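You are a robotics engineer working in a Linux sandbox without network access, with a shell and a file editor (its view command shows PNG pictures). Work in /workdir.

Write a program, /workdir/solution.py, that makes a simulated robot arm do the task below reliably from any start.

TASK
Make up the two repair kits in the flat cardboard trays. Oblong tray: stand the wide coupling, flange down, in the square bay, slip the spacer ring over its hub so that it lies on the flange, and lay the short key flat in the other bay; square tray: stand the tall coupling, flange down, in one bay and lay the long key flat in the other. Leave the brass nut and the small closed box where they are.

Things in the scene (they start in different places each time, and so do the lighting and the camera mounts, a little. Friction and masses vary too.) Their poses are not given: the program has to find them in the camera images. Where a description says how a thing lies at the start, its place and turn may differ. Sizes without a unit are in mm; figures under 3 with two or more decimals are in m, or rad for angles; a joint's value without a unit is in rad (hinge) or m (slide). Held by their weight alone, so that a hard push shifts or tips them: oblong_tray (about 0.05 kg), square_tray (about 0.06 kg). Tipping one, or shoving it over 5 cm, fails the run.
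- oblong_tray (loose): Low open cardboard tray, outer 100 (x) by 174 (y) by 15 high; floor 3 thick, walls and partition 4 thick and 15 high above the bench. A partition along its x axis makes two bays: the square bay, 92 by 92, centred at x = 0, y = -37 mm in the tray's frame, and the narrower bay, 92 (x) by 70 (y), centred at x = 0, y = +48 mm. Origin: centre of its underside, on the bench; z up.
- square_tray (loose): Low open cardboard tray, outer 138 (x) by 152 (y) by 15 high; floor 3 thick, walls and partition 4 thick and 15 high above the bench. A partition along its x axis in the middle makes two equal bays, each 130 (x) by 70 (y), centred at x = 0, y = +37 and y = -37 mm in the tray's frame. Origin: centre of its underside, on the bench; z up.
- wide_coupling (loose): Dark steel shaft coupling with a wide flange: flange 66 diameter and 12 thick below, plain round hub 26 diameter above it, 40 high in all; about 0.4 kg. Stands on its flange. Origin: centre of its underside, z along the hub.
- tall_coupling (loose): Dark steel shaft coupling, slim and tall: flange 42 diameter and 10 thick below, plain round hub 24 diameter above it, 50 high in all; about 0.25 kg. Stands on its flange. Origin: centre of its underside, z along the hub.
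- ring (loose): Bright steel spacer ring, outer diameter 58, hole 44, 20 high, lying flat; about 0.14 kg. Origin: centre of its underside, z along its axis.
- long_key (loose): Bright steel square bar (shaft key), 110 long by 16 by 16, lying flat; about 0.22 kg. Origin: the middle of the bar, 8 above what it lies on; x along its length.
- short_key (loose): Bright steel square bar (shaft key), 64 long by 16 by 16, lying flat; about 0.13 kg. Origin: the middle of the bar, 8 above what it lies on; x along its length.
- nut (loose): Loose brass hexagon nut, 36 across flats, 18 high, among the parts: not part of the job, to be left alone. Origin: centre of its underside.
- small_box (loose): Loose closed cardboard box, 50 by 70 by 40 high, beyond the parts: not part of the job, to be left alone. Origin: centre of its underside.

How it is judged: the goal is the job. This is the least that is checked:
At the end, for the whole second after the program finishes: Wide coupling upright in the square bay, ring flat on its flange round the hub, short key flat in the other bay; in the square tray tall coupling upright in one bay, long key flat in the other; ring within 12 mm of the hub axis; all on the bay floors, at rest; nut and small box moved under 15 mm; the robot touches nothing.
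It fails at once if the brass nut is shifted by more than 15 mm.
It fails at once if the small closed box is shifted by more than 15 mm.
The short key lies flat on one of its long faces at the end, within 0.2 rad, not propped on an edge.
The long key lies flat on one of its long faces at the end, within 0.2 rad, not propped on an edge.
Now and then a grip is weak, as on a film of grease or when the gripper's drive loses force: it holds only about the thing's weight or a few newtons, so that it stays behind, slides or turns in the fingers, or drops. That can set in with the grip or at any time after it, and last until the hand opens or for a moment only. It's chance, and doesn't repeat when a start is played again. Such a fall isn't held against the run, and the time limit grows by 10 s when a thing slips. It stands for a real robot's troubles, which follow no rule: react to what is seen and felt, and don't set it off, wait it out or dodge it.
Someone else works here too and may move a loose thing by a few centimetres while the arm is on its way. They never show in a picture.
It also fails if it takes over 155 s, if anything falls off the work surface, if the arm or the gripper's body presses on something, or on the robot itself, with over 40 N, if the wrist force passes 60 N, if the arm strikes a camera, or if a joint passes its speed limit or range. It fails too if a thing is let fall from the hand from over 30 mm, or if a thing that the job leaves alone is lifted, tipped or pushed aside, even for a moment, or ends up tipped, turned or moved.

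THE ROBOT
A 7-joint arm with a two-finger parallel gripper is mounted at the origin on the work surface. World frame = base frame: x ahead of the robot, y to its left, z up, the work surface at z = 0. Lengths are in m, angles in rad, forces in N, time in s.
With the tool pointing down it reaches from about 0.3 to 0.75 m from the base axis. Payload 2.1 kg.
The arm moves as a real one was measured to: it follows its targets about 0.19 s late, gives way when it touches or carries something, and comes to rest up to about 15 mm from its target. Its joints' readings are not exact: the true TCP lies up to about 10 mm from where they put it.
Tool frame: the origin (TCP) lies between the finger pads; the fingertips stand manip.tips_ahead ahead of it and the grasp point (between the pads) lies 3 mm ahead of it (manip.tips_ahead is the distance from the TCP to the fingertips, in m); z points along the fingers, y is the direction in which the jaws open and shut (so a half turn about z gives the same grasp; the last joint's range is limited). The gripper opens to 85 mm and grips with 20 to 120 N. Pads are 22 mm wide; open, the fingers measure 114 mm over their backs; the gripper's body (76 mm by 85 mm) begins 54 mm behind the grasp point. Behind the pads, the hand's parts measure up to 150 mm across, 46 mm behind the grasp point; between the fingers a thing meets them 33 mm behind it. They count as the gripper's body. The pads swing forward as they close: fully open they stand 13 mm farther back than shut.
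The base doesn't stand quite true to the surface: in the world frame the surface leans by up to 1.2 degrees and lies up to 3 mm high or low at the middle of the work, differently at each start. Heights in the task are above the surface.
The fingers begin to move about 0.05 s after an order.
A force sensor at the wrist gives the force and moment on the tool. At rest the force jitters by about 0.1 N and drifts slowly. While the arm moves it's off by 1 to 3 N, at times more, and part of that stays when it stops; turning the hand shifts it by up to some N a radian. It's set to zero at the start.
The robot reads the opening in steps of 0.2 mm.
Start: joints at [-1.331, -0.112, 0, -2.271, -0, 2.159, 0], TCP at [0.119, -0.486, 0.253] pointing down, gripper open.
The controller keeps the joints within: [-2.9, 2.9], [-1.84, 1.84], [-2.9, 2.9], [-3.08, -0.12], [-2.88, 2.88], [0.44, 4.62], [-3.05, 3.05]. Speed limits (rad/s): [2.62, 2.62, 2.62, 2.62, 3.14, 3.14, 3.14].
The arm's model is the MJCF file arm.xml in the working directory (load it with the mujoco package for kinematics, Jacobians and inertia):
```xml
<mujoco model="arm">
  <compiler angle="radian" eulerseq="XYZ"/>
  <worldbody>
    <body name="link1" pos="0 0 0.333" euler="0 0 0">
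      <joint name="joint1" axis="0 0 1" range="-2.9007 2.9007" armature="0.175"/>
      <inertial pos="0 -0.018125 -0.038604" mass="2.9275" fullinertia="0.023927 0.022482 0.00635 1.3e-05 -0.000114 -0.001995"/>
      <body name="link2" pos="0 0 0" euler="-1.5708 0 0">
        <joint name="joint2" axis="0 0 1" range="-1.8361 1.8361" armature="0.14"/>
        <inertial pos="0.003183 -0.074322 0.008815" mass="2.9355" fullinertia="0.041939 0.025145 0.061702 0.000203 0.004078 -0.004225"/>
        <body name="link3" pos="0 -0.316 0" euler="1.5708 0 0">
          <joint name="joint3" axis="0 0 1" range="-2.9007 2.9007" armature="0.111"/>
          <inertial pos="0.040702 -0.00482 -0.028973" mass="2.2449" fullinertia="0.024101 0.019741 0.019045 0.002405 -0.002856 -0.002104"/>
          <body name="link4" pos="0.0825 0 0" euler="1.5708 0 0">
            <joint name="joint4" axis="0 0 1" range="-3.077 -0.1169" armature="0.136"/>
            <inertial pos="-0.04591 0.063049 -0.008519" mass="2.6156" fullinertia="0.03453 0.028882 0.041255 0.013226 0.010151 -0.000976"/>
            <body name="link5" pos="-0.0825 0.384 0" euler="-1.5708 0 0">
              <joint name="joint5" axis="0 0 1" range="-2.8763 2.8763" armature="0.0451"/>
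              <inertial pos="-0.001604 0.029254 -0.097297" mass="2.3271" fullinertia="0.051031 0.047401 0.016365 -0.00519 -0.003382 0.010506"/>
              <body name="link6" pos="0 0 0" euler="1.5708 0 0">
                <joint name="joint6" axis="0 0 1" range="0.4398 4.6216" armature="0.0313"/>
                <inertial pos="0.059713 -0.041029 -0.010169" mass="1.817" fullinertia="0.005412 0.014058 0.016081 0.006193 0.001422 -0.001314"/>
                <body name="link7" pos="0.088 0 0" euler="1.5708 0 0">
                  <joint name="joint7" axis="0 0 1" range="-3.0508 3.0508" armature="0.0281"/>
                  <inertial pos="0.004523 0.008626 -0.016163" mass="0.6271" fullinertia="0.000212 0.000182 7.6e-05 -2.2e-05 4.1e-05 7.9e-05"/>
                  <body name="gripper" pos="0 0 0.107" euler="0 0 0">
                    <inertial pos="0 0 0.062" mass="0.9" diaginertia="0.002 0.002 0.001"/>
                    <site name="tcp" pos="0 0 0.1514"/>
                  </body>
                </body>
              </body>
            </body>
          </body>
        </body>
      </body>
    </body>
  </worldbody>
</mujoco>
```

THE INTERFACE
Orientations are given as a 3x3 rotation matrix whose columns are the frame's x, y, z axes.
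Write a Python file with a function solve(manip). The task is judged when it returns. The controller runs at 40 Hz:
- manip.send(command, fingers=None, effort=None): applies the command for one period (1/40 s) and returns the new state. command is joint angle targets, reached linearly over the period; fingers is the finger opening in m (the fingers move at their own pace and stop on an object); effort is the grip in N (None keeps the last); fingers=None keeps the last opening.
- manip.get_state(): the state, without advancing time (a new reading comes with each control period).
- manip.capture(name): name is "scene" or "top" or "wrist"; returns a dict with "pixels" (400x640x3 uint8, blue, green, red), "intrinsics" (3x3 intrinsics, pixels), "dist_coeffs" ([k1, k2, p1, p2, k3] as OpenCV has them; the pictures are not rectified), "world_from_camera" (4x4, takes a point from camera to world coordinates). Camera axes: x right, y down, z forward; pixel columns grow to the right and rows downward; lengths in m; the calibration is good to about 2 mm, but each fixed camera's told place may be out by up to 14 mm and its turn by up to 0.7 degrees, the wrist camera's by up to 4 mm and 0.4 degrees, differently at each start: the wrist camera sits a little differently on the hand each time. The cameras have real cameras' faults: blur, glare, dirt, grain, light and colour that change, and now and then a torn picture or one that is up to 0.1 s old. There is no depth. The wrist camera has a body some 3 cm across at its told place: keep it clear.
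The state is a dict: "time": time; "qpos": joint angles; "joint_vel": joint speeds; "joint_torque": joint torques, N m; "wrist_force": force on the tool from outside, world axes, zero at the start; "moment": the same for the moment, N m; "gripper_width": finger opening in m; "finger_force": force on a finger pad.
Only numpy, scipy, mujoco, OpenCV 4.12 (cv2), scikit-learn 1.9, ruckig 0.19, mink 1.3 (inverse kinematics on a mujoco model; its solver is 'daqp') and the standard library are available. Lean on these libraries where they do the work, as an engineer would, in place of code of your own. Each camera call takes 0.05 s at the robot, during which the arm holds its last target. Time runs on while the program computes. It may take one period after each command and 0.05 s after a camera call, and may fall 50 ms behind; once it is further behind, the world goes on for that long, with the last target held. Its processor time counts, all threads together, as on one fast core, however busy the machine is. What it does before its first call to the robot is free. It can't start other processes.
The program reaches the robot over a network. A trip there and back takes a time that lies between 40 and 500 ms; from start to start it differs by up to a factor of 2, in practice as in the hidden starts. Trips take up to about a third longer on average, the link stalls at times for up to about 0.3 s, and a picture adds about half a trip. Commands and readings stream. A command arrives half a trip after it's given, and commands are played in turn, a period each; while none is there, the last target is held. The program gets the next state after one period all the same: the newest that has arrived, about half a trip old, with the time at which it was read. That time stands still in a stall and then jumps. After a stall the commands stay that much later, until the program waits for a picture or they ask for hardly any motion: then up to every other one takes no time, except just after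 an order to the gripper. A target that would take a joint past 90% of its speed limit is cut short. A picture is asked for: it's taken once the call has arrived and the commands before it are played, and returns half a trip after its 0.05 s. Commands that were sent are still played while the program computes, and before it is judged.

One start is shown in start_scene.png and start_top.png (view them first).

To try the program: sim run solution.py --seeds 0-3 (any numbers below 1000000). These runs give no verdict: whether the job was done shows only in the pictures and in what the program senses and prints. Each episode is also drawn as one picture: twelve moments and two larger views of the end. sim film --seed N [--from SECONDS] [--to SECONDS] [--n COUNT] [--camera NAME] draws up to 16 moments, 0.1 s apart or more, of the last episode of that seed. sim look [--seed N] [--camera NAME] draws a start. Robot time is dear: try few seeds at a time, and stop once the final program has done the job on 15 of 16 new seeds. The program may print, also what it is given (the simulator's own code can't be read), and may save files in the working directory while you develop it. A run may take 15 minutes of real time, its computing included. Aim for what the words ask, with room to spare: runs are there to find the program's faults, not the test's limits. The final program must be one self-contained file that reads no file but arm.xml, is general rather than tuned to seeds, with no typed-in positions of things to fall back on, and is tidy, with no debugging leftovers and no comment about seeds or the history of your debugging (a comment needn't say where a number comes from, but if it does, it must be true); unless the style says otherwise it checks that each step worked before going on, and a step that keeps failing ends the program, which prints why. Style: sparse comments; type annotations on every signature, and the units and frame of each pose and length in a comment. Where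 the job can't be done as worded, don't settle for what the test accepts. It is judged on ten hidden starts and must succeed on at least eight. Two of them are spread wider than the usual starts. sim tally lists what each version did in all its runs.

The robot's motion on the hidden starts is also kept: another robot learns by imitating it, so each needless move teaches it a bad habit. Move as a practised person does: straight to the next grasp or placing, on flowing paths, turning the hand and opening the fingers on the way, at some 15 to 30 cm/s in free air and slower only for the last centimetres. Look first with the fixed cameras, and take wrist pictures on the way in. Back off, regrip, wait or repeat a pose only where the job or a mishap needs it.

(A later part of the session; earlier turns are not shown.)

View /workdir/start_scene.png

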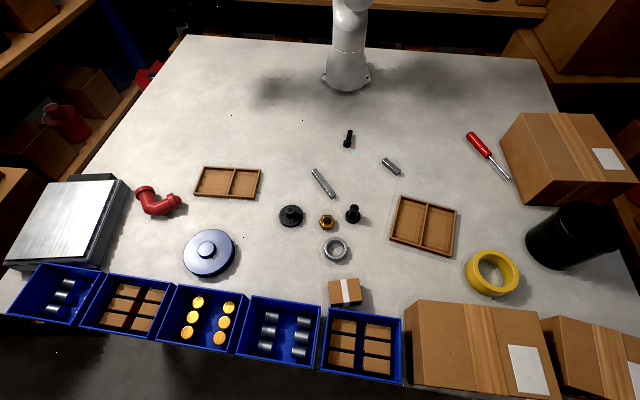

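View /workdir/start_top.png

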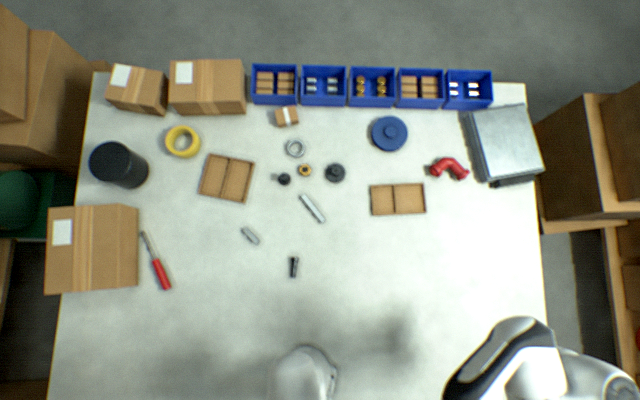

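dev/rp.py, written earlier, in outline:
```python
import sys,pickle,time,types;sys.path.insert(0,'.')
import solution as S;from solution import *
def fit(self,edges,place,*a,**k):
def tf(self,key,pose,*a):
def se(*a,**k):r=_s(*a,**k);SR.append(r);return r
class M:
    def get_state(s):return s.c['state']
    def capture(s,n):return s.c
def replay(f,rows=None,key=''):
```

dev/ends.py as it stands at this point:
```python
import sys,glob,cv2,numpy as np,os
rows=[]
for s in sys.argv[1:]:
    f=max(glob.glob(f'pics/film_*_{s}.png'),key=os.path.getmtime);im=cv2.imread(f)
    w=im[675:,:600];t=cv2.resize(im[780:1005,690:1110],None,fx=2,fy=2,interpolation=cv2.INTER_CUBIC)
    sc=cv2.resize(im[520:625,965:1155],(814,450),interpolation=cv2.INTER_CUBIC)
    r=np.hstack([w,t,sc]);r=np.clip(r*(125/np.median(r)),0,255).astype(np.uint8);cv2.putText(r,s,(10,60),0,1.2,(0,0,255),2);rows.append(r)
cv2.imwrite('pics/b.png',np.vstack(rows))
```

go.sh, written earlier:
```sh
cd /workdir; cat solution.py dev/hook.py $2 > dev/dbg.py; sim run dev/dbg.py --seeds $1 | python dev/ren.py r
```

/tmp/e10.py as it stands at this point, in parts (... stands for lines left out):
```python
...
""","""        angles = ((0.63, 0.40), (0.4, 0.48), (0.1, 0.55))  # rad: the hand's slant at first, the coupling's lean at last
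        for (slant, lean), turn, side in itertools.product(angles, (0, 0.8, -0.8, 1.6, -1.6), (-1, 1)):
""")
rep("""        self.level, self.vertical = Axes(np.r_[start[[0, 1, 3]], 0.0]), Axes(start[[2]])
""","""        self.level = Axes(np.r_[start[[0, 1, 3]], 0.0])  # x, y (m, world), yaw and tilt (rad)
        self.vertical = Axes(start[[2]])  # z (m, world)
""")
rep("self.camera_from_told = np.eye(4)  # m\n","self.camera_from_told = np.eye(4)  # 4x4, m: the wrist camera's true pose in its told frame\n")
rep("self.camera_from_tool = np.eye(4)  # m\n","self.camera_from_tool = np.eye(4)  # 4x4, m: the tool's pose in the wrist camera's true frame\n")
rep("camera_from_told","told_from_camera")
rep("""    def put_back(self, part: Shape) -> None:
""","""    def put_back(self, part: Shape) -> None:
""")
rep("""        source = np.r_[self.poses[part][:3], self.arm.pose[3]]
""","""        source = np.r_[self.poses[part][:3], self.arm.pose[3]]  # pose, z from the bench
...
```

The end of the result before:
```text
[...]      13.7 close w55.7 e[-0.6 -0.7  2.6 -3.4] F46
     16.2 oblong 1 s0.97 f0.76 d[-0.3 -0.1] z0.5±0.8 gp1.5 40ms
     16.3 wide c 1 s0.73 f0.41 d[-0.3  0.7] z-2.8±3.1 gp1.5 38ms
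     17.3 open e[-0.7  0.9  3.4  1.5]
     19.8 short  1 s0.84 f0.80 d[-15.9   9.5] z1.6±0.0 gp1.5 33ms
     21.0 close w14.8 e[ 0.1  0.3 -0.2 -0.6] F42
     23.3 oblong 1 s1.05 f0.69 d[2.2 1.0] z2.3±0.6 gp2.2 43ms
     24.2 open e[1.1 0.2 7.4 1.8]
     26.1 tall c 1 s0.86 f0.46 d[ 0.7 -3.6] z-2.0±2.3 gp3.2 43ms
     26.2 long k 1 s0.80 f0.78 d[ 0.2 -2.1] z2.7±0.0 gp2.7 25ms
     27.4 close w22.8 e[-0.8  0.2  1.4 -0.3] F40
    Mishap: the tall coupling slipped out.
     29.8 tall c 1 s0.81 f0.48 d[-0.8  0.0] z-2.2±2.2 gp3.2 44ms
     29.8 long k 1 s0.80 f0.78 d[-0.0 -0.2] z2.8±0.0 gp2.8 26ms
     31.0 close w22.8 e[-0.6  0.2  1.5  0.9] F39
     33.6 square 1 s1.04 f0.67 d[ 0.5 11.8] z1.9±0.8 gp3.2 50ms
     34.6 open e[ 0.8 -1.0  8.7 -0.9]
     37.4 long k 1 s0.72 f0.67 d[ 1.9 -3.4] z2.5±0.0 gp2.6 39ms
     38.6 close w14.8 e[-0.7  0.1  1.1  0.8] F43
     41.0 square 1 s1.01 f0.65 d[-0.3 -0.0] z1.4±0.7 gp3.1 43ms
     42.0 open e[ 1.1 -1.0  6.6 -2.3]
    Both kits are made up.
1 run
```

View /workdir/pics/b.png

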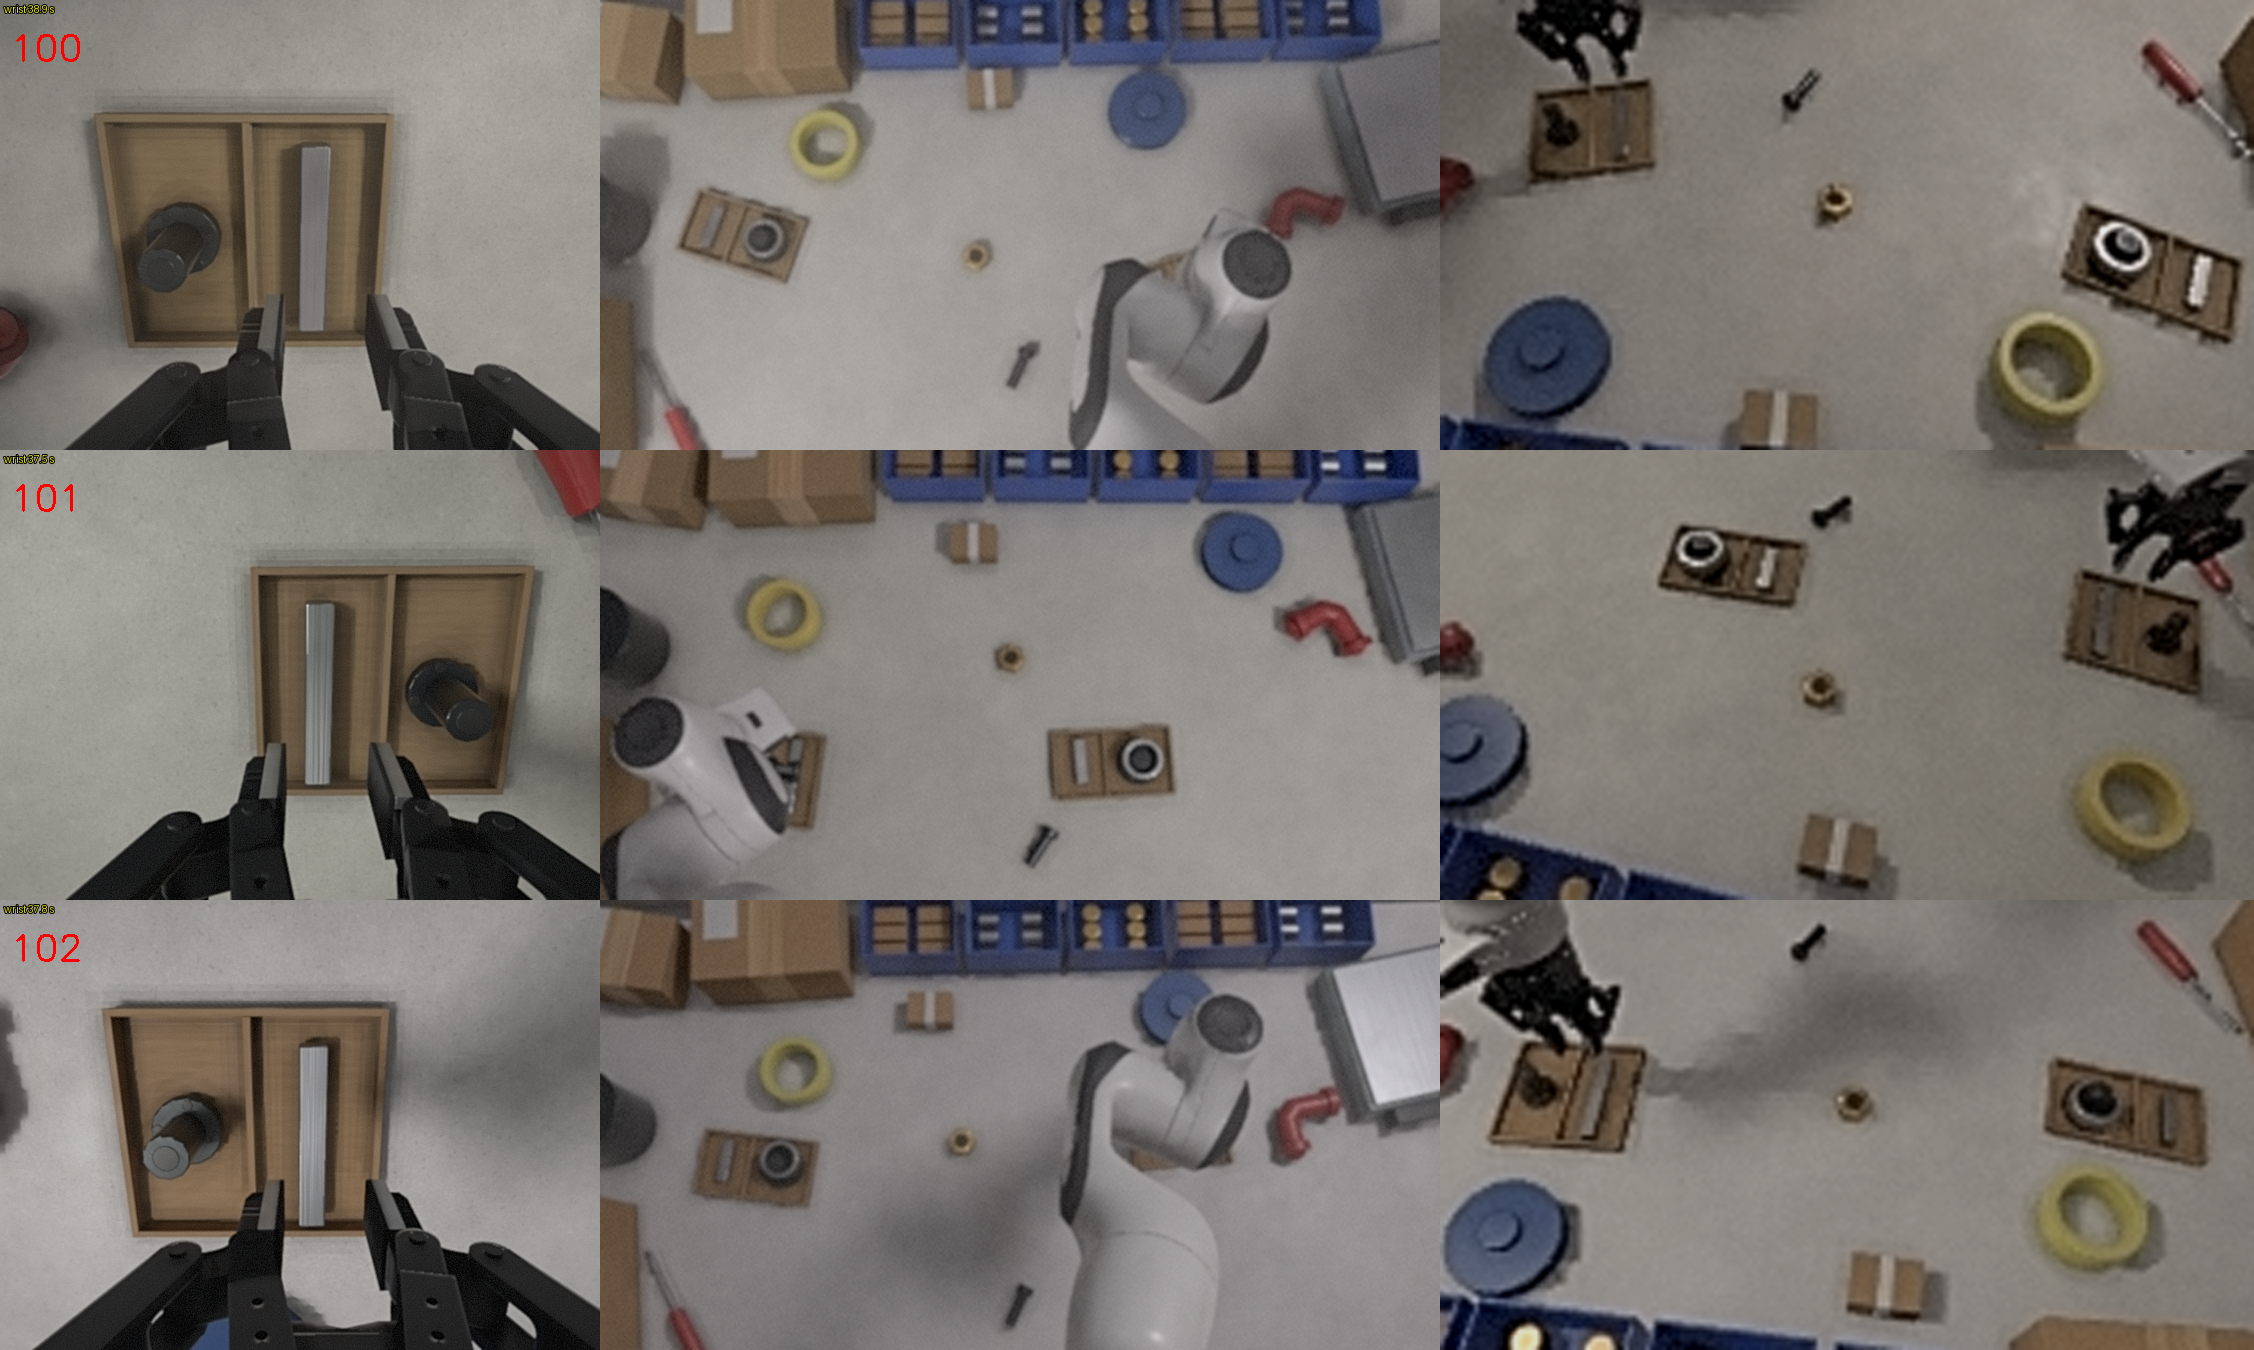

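```bash
cd /workdir && sed -i 's/camera_from_told/told_from_camera/' dev/rp.py && cat > dev/off.py <<'E'
import sys;sys.path.insert(0,'dev')
from rp import *
for f in sys.argv[1:]:
    log,pics,EV=pickle.load(open(f,'rb'));m=M();m.c=pics[0];K=Kitting(m);K.arm.tick=lambda:None;K.clutter=np.array([[0,0,0.]]);K.calibrate()
    p=EV[-1]['pre'];K.poses={NAMES[n]:v.copy() for n,v in p['poses'].items()};K.bench.samples=p['bench']
    m.c=pics[-3];K.arm.state=m.c['state'];a=K.arm.measured();K.poses[LONG]=np.r_[a[:2],FLOOR,a[3]]
    v,pl=K.look();r=[K.locate(v,pl,s,0.03) for s in (SQUARE,LONG,TALL)]
    T=np.linalg.inv(frame(K.poses[SQUARE]));print(f,r,apply(T,K.poses[LONG][:3])*1e3,apply(T,K.poses[TALL][:3])*1e3,np.degrees(wrap(K.poses[LONG][3]-K.poses[SQUARE][3],np.pi)))
E
OMP_NUM_THREADS=1 python dev/off.py data/r_00[3-8].pkl data/r_103.pkl
```

```bash
cd /workdir && sim run solution.py --seeds 104-107 && python dev/ends.py 104 105 106 107
```

View /workdir/pics/b.png

```text
data/r_003.pkl [True, True, True] [ -0.5 -38.2   3.0] [ 1.3 34.8  3.0] -0.21797673783185437
data/r_004.pkl [True, True, True] [ 3.5 36.3  3.0] [  0.9 -38.0   3.0] -0.3857122555731076
data/r_005.pkl [True, True, True] [ -0.1 -38.5   3.0] [ 1.7 35.5  3.0] -0.14355100682351046
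data/r_006.pkl [True, True, True] [-2.6 36.7  3.0] [ -0.9 -37.3   3.0] 0.15885128444016172
data/r_007.pkl [True, True, True] [  2.3 -39.6   3.0] [-0.1 33.7  3.0] 0.03932224985347392
data/r_008.pkl [True, True, True] [ 2.0 36.4  3.0] [  0.3 -36.9   3.0] -0.2444947895455955
data/r_103.pkl [True, True, True] [  7.0 -39.0   3.0] [ 2.3 34.7  3.0] -0.0608350630076816
```

```text
seed 104: ran (38.44 s, 1.01 s of it while the program computed)
  peaks (forces smoothed over 0.04 s; joint_speed as a share of its limit): {'wrist_N': 12.25, 'joint_speed': 0.34}
  printed:
    Both kits are made up.
seed 105: ran (40.93 s, 0.93 s of it while the program computed)
  peaks (forces smoothed over 0.04 s; joint_speed as a share of its limit): {'wrist_N': 12.88, 'joint_speed': 0.35}; upsets: ['wide_coupling was moved 29 mm at 2.8 s']
  printed:
    Both kits are made up.
seed 106: ran (40.68 s, 0.91 s of it while the program computed)
  peaks (forces smoothed over 0.04 s; joint_speed as a share of its limit): {'wrist_N': 10.61, 'joint_speed': 0.42}
  printed:
    Both kits are made up.
seed 107: ran (40.33 s, 1.05 s of it while the program computed)
  peaks (forces smoothed over 0.04 s; joint_speed as a share of its limit): {'wrist_N': 13.02, 'joint_speed': 0.33}
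  printed:
    Both kits are made up.
seed 104 drawn, picture: /workdir/pics/film_85_104.png
seed 105 drawn, picture: /workdir/pics/film_85_105.png
seed 106 drawn, picture: /workdir/pics/film_85_106.png
seed 107 drawn, picture: /workdir/pics/film_85_107.png
4 run
```

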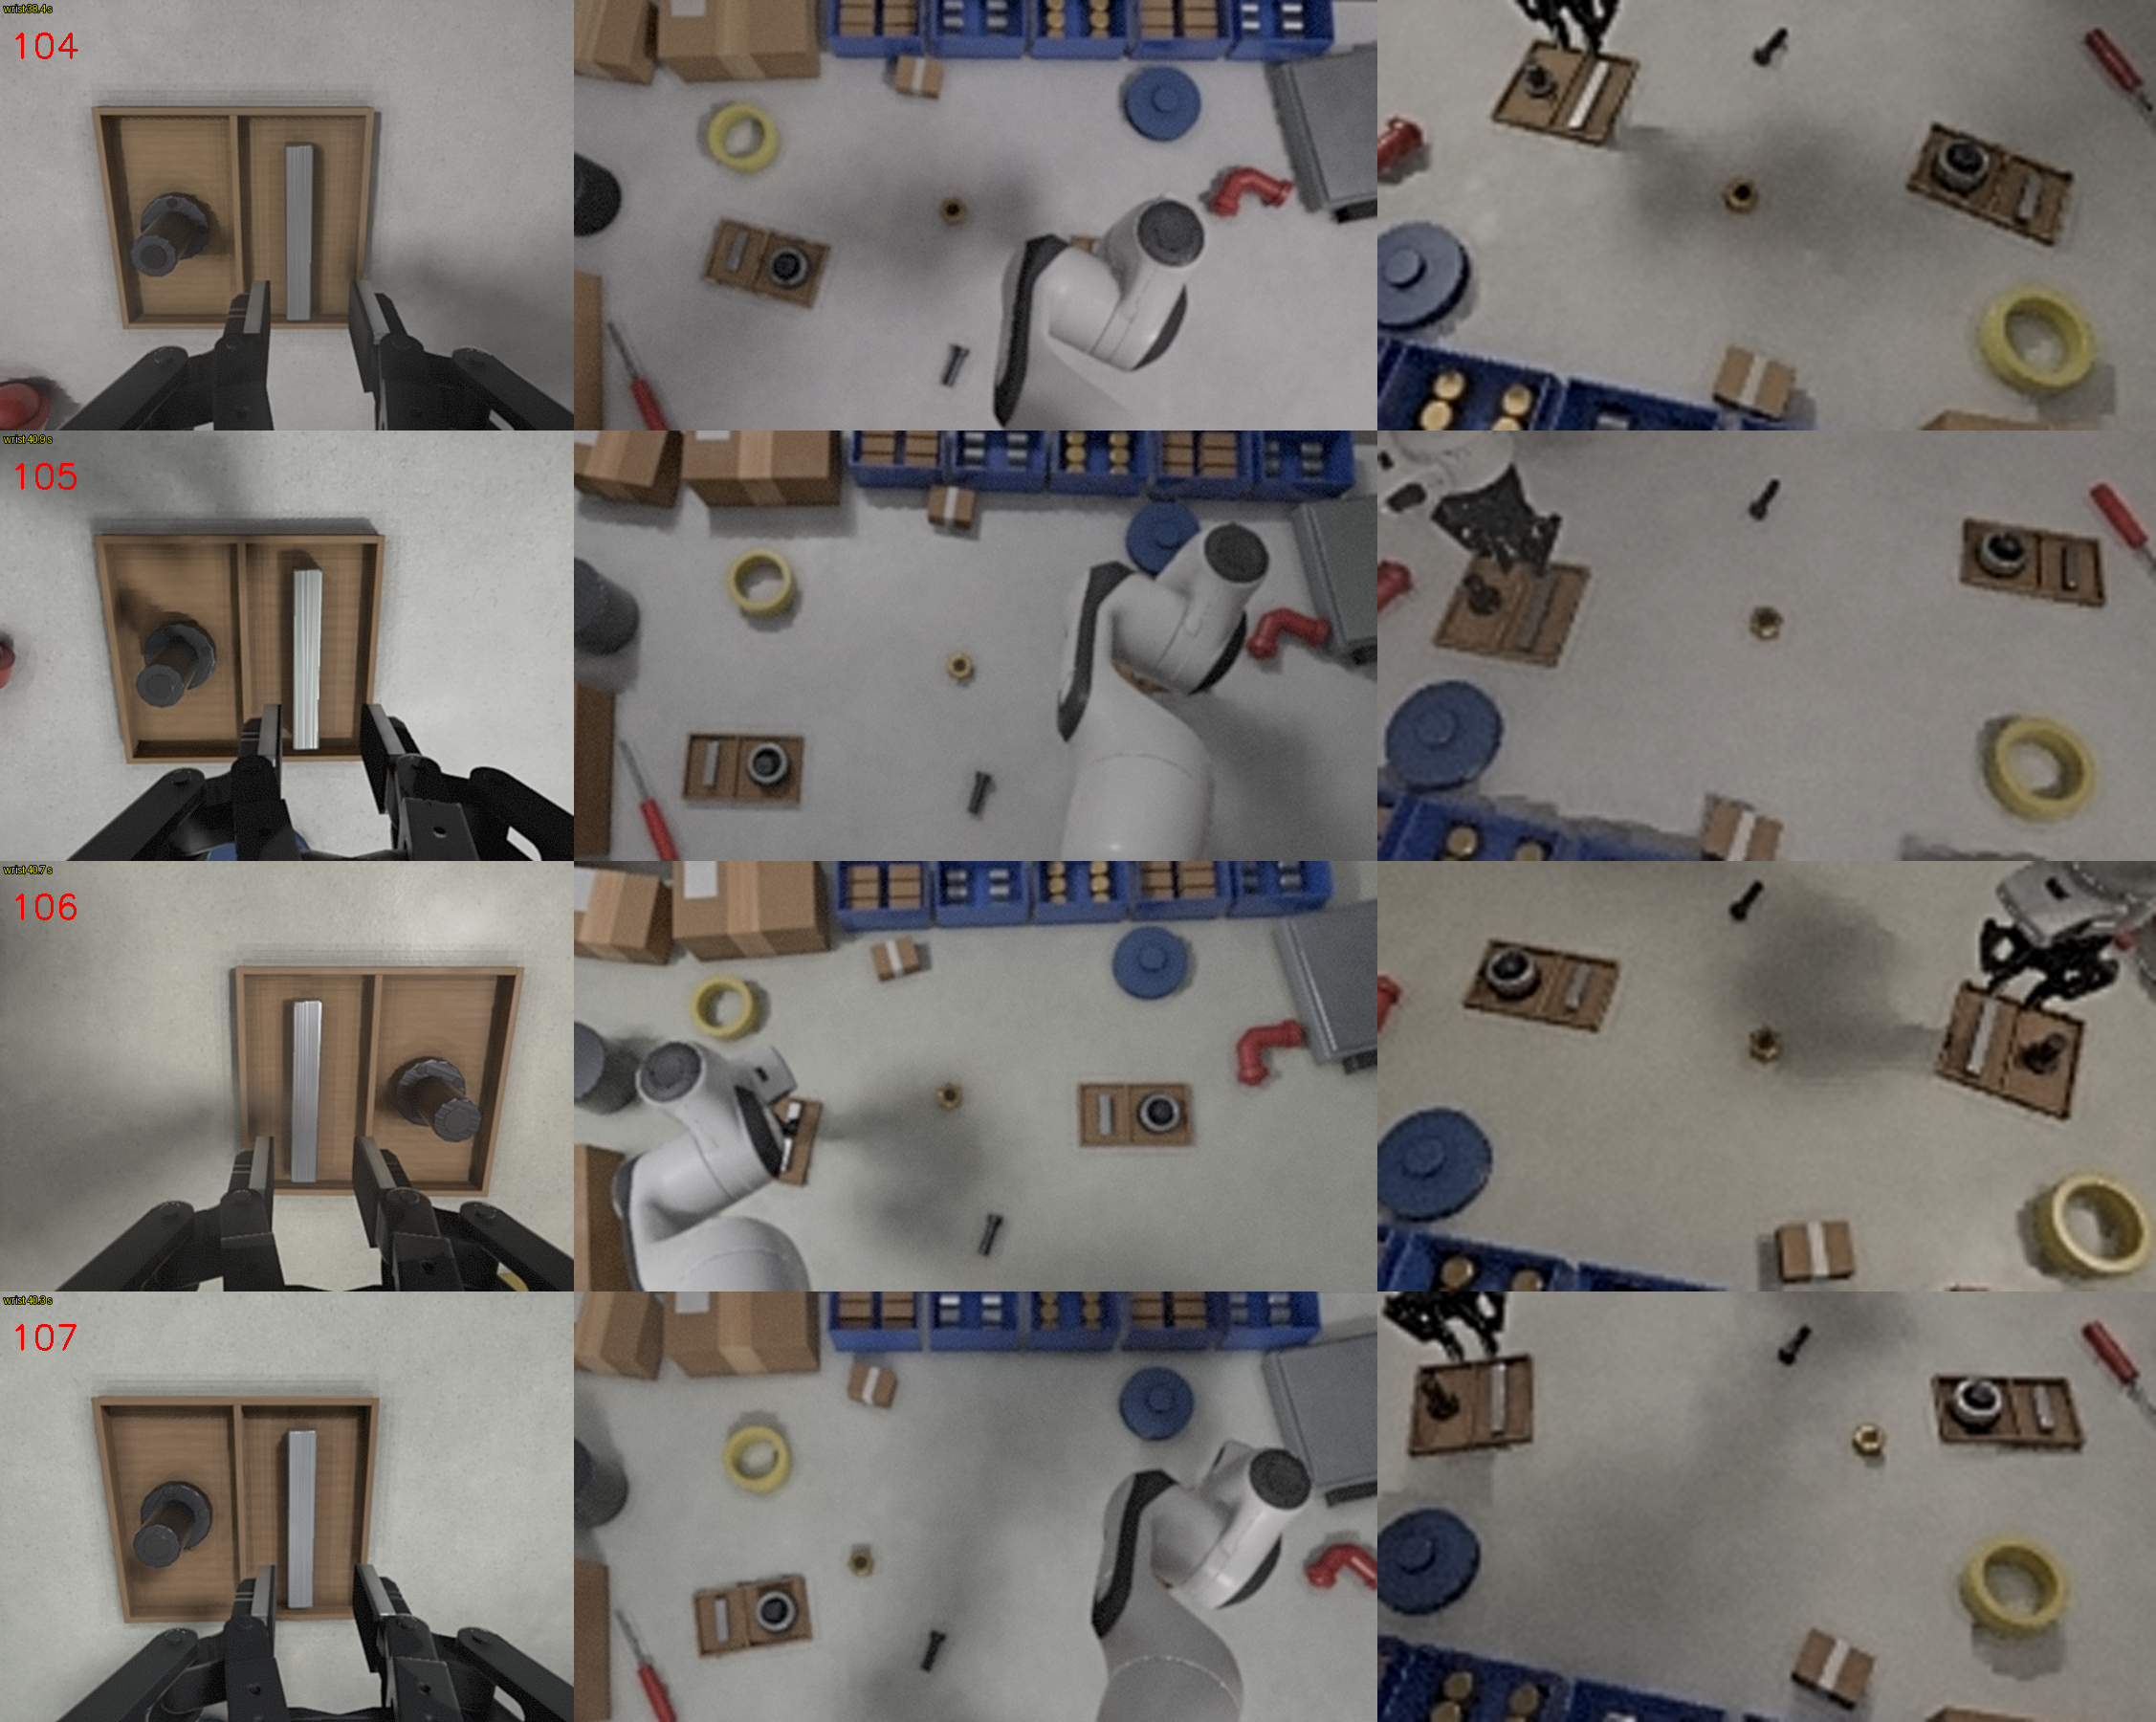

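```bash
cd /workdir && cat > dev/k.py <<'E'
import sys,pickle,cv2,numpy as np
log,pics,EV=pickle.load(open('data/r_103.pkl','rb'));out=[]
for e in [e for e in EV if e['shape']=='long key'][-2:]+[EV[-1]]:
    c=pics[e['pic']];im=cv2.undistort(c['pixels'],c['intrinsics'],c['dist_coeffs']);im=np.clip(im*(140/np.median(im)),0,255).astype(np.uint8);im=cv2.resize(im,None,fx=2.4,fy=2.4,interpolation=cv2.INTER_CUBIC)
    for a in e['uv']*2.4+0.7:cv2.circle(im,tuple(np.round(a).astype(int)),1,(0,255,0),-1)
    m=int(np.clip(e['uv'][:,0].mean()*2.4,350,1180));out.append(im[:,m-350:m+350])
cv2.imwrite('pics/a.png',np.hstack(out))
E
python dev/k.py
```

View /workdir/pics/a.png

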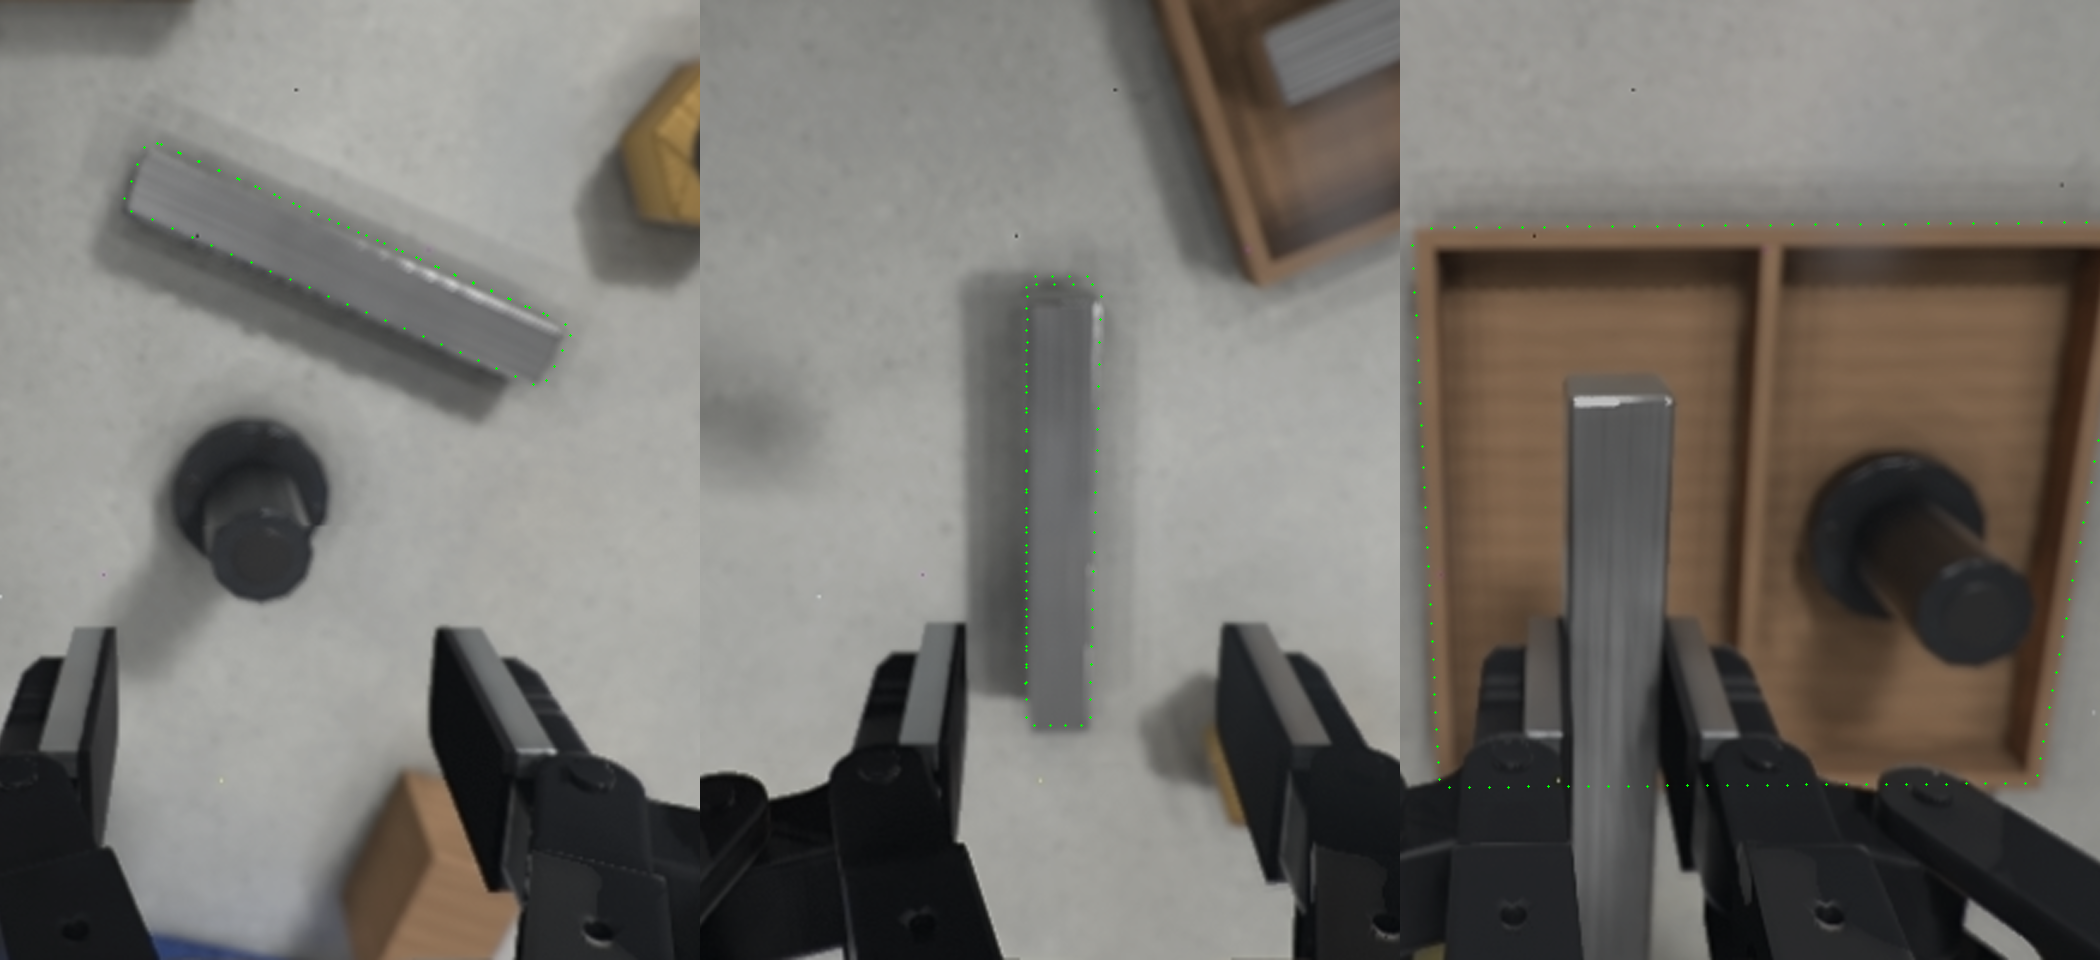

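```bash
cd /workdir && sim run solution.py --seeds 108-111 && python dev/ends.py 108 109 110 111
```

View /workdir/pics/b.png

```text
seed 108: ran (39.94 s, 1.07 s of it while the program computed)
  peaks (forces smoothed over 0.04 s; joint_speed as a share of its limit): {'wrist_N': 13.58, 'joint_speed': 0.36}; upsets: ['wide_coupling was moved 27 mm at 3.4 s']
  printed:
    Both kits are made up.
seed 109: ran (39.78 s, 1.07 s of it while the program computed)
  peaks (forces smoothed over 0.04 s; joint_speed as a share of its limit): {'wrist_N': 9.3, 'joint_speed': 0.5}
  printed:
    Both kits are made up.
seed 110: ran (61.11 s, 1.38 s of it while the program computed)
  peaks (forces smoothed over 0.04 s; joint_speed as a share of its limit): {'wrist_N': 42.71, 'joint_speed': 0.7}
  printed:
    Mishap: the wide coupling didn't get down into the oblong tray.
    Mishap: the wide coupling didn't get down into the oblong tray.
    Mishap: the wide coupling didn't get down into the oblong tray.
    Mishap: the wide coupling didn't get down into the oblong tray.
    Mishap: the wide coupling didn't get down into the oblong tray.
    Mishap: the wide coupling didn't get down into the oblong tray.
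    Stopped: six tries at the wide coupling went wrong.
seed 111: ran (37.0 s, 1.26 s of it while the program computed)
  peaks (forces smoothed over 0.04 s; joint_speed as a share of its limit): {'wrist_N': 13.4, 'joint_speed': 0.51}
  printed:
    Both kits are made up.
seed 108 drawn, picture: /workdir/pics/film_89_108.png
seed 109 drawn, picture: /workdir/pics/film_89_109.png
seed 110 drawn, picture: /workdir/pics/film_89_110.png
seed 111 drawn, picture: /workdir/pics/film_89_111.png
4 run
```

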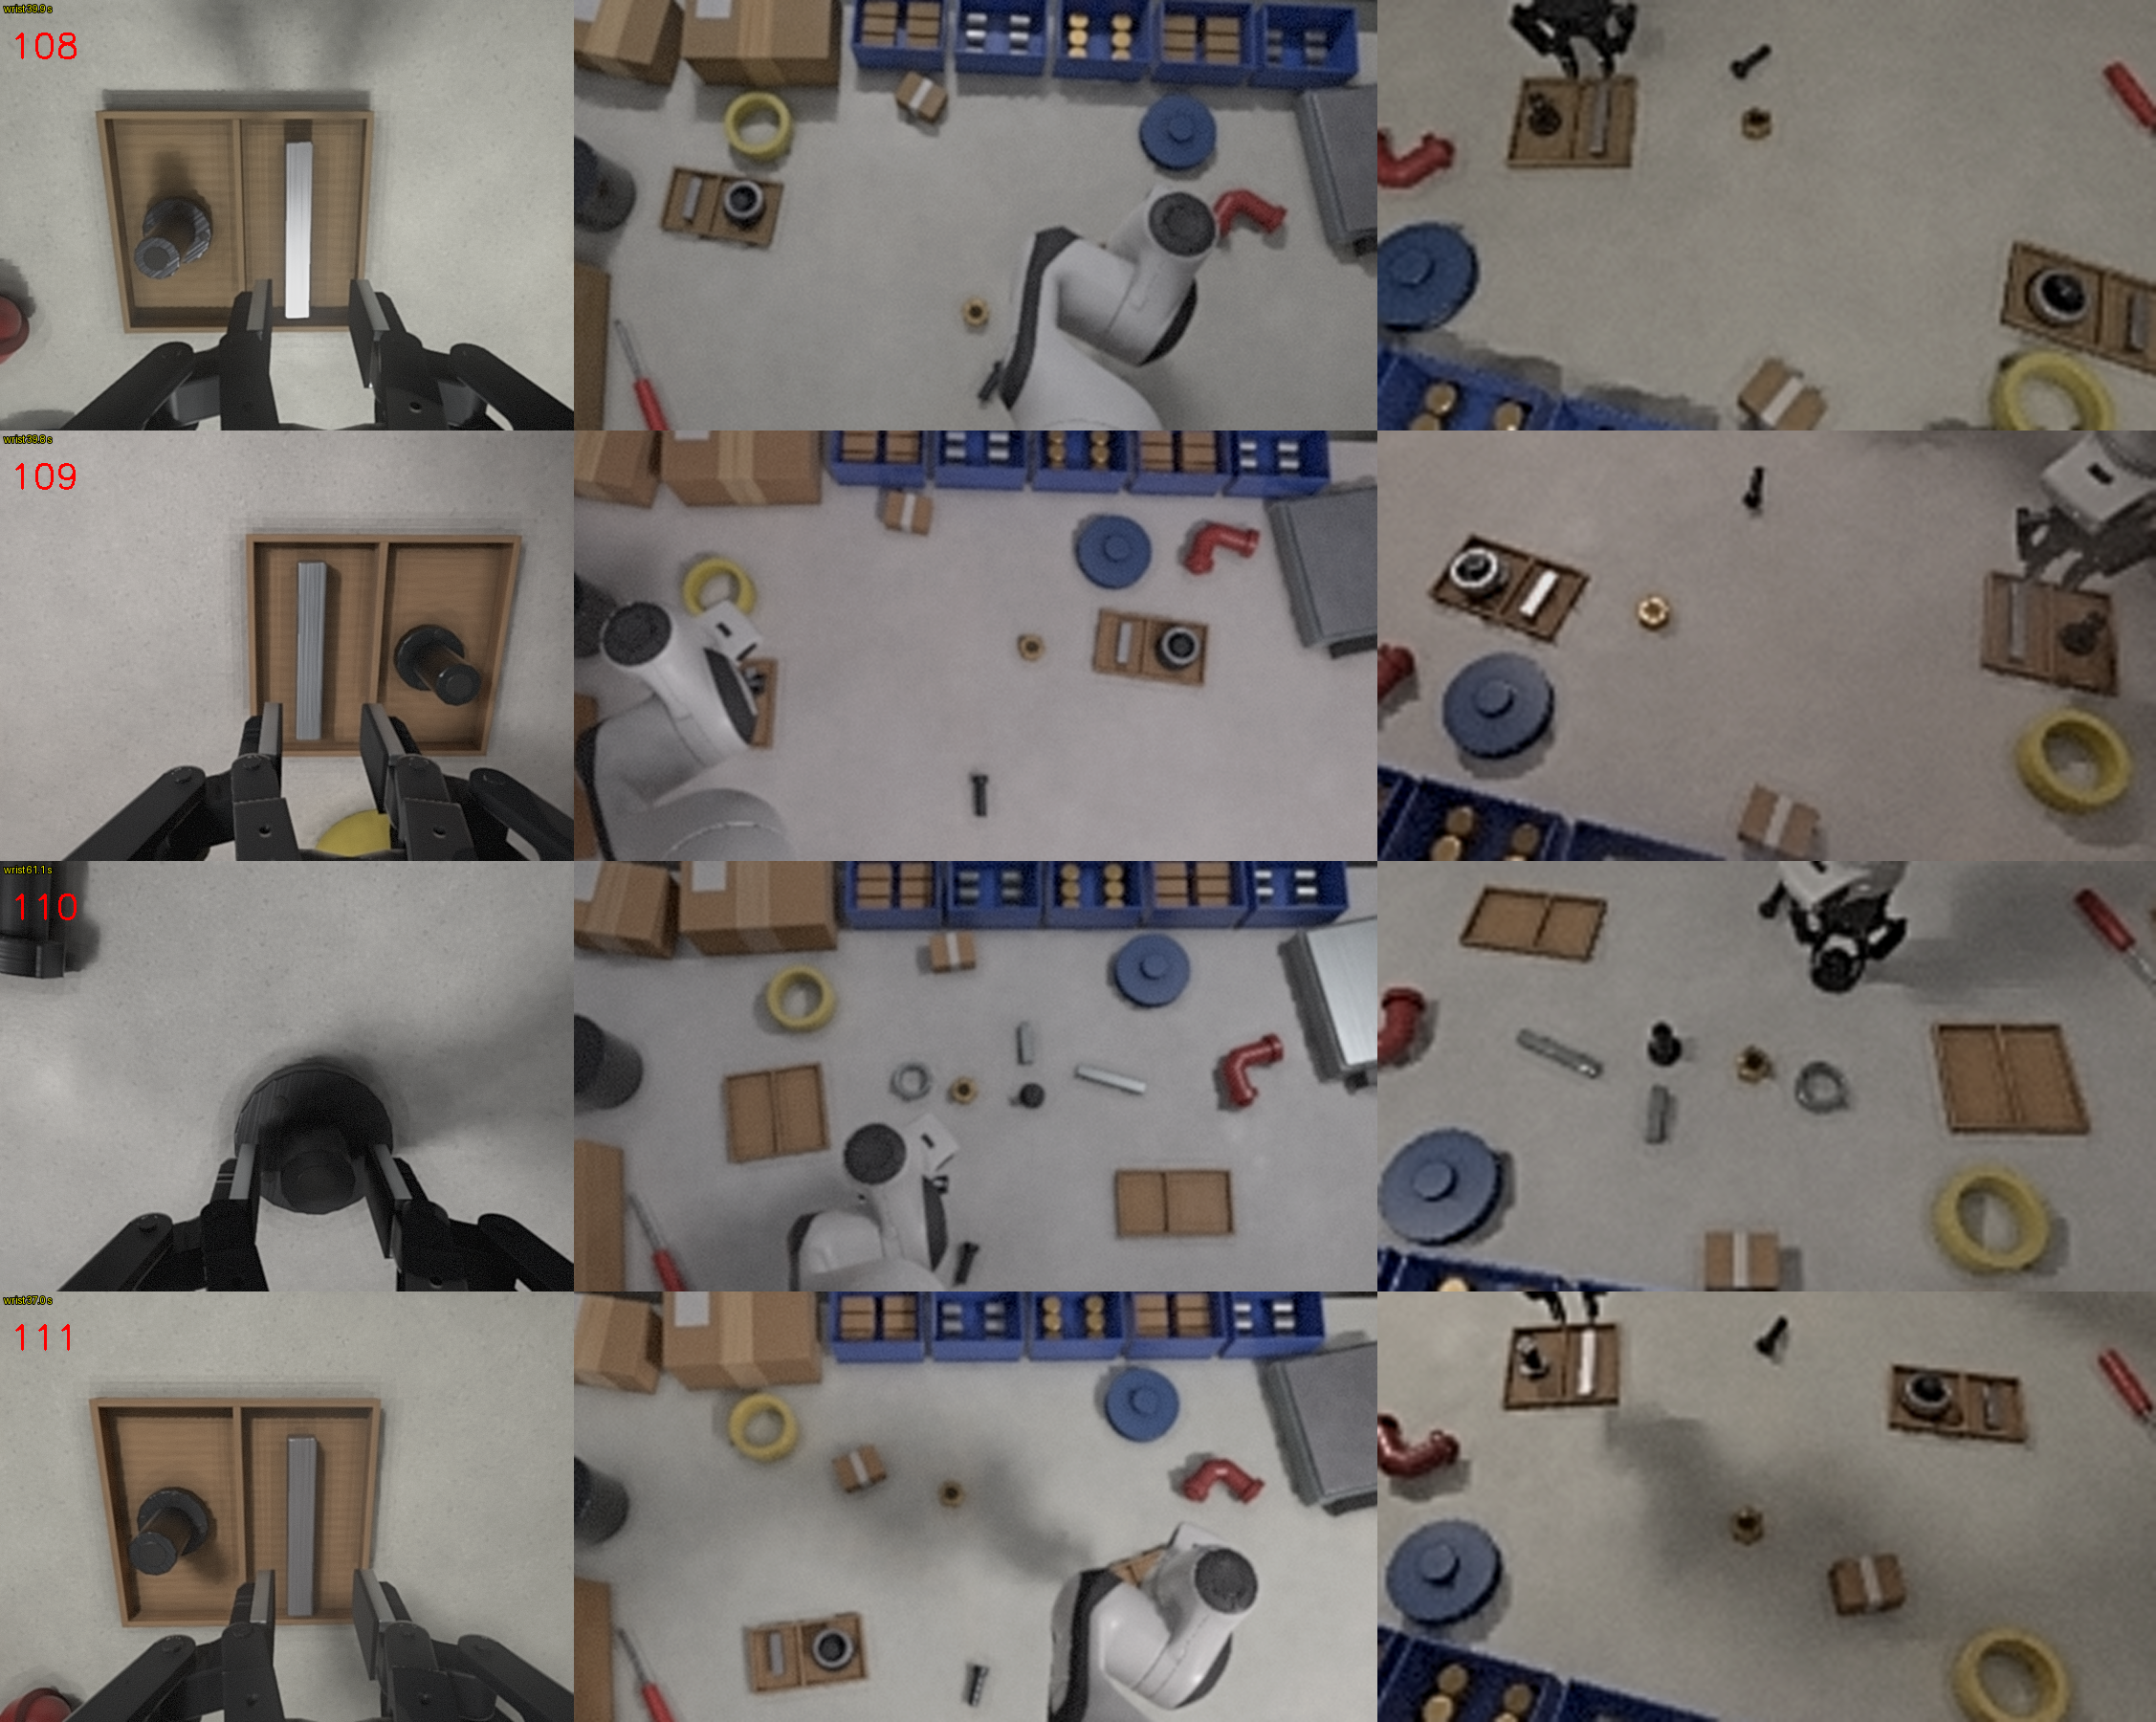

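View /workdir/pics/film_89_110.png

```bash
cd /workdir && cat > dev/short.py <<'E'

def run(self):
    self.calibrate();self.survey();print({s.name:(p*[1e3,1e3,0,57.3]) for s,p in self.poses.items()})
    try:self.pick(WIDE);self.place(WIDE)
    except Mishap as m:print(m)
Kitting.run=run
E
export OMP_NUM_THREADS=1; bash dev/go.sh 110-110 dev/short.py; cat dev/t2.py
```

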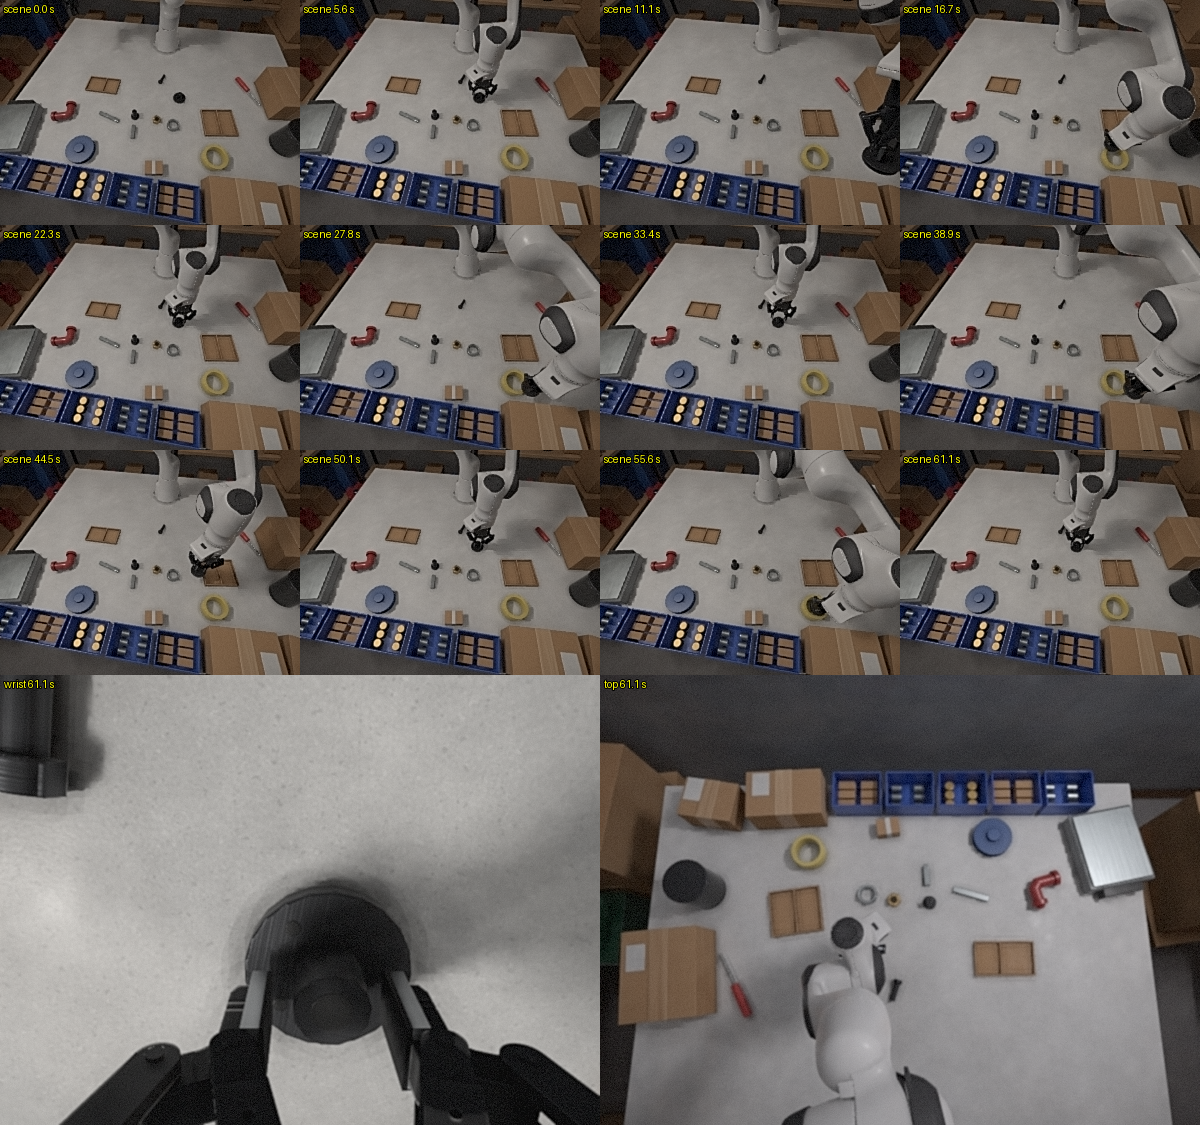

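```text
seed 110: ran (8.07 s, 1.19 s of it while the program computed)
  peaks (forces smoothed over 0.04 s; joint_speed as a share of its limit): {'wrist_N': 5.89, 'joint_speed': 0.36}
  printed:
    {'oblong tray': array([844.0, 389.0,   0.0,   1.3]), 'square tray': array([527.0, 300.0,   0.0,   7.8]), 'wide coupling': array([412.0, 108.0,   0.0,   0.0]), 'ring': array([575.0,  87.0,   0.0,   0.0]), 'short key': array([634.0, -78.0,   0.0,   5.7]), 'tall coupling': array([551.0, -96.0,   0.0,   0.0]), 'long key': array([ 577.0, -212.0,    0.0,   75.1]), 'nut': array([557.0,  10.0,   0.0,   0.0])}
      4.6 wide c 1 s0.82 f0.43 d[10.7  0.1] z-2.8±1.5 gp1.1 37ms
      5.8 close w24.7 e[ 0.6 -0.5 -0.5 -1.0] F40
    the wide coupling slipped out
    Both kits are made up.
1 run
import sys,pickle,glob,time;sys.path.insert(0,'.')
from solution import *
import solution;solution.DBG=len(sys.argv)>2
fs=sorted(glob.glob(sys.argv[1] if len(sys.argv)>1 else 'data/f_*'));rows=[]
for f in fs:
    p=pickle.load(open(f,'rb'));t=time.process_time()
    if isinstance(p,tuple):p=p[1]
    p=[c for c in p if c['name']!='wrist']
    import solution;O={};a0=solution.assign
    solution.assign=lambda o:(O.update(o),a0(o))[1]
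    V=[View(c) for c in p[:2]];S=Survey(V);found=S.trays();found|=S.parts(SMALL,found);cl=S.clutter(found);dt=time.process_time()-t
    solution.assign=a0;opt=O
    txt=''
    for s,pose in found.items():
        sc=[a for a,b in opt[s] if b is pose][0]
        alt=[(round(a,2),*np.round(b[:2],2).tolist()) for a,b in opt[s] if not any(overlap(s,b,o,q) for o,q in found.items())]
        txt+=f' {s.name[:2]} {sc:.2f}'+(str(max(alt)) if alt and max(alt)[0]>sc-0.25 else '')
    print(f[-7:-4],f'{dt:.2f}',txt)
    im=cv2.resize(p[0]['pixels'],None,fx=1.2,fy=1.2)
    for a in V[0].project(cl*[1,1,0.2])*1.2:cv2.circle(im,tuple(a.astype(int)),0,(255,0,255))
    for s,pose in found.items():
        uv=V[0].project(apply(frame(pose),s.foot))*1.2
        cv2.putText(im,s.name[:2]+(f'{np.degrees(wrap(pose[3])):.0f}' if s is OBLONG else ''),tuple(uv.mean(0).astype(int)+[10,-8]),0,0.4,(0,0,255))
        for a in uv[::2]:cv2.circle(im,tuple(a.astype(int)),0,(0,255,0))
    rows.append(im[120:380,150:630])
while len(rows)%4:rows.append(rows[0]*0)
cv2.imwrite('pics/a.png',np.vstack([np.hstack(rows[i:i+4]) for i in range(0,len(rows),4)]))
```

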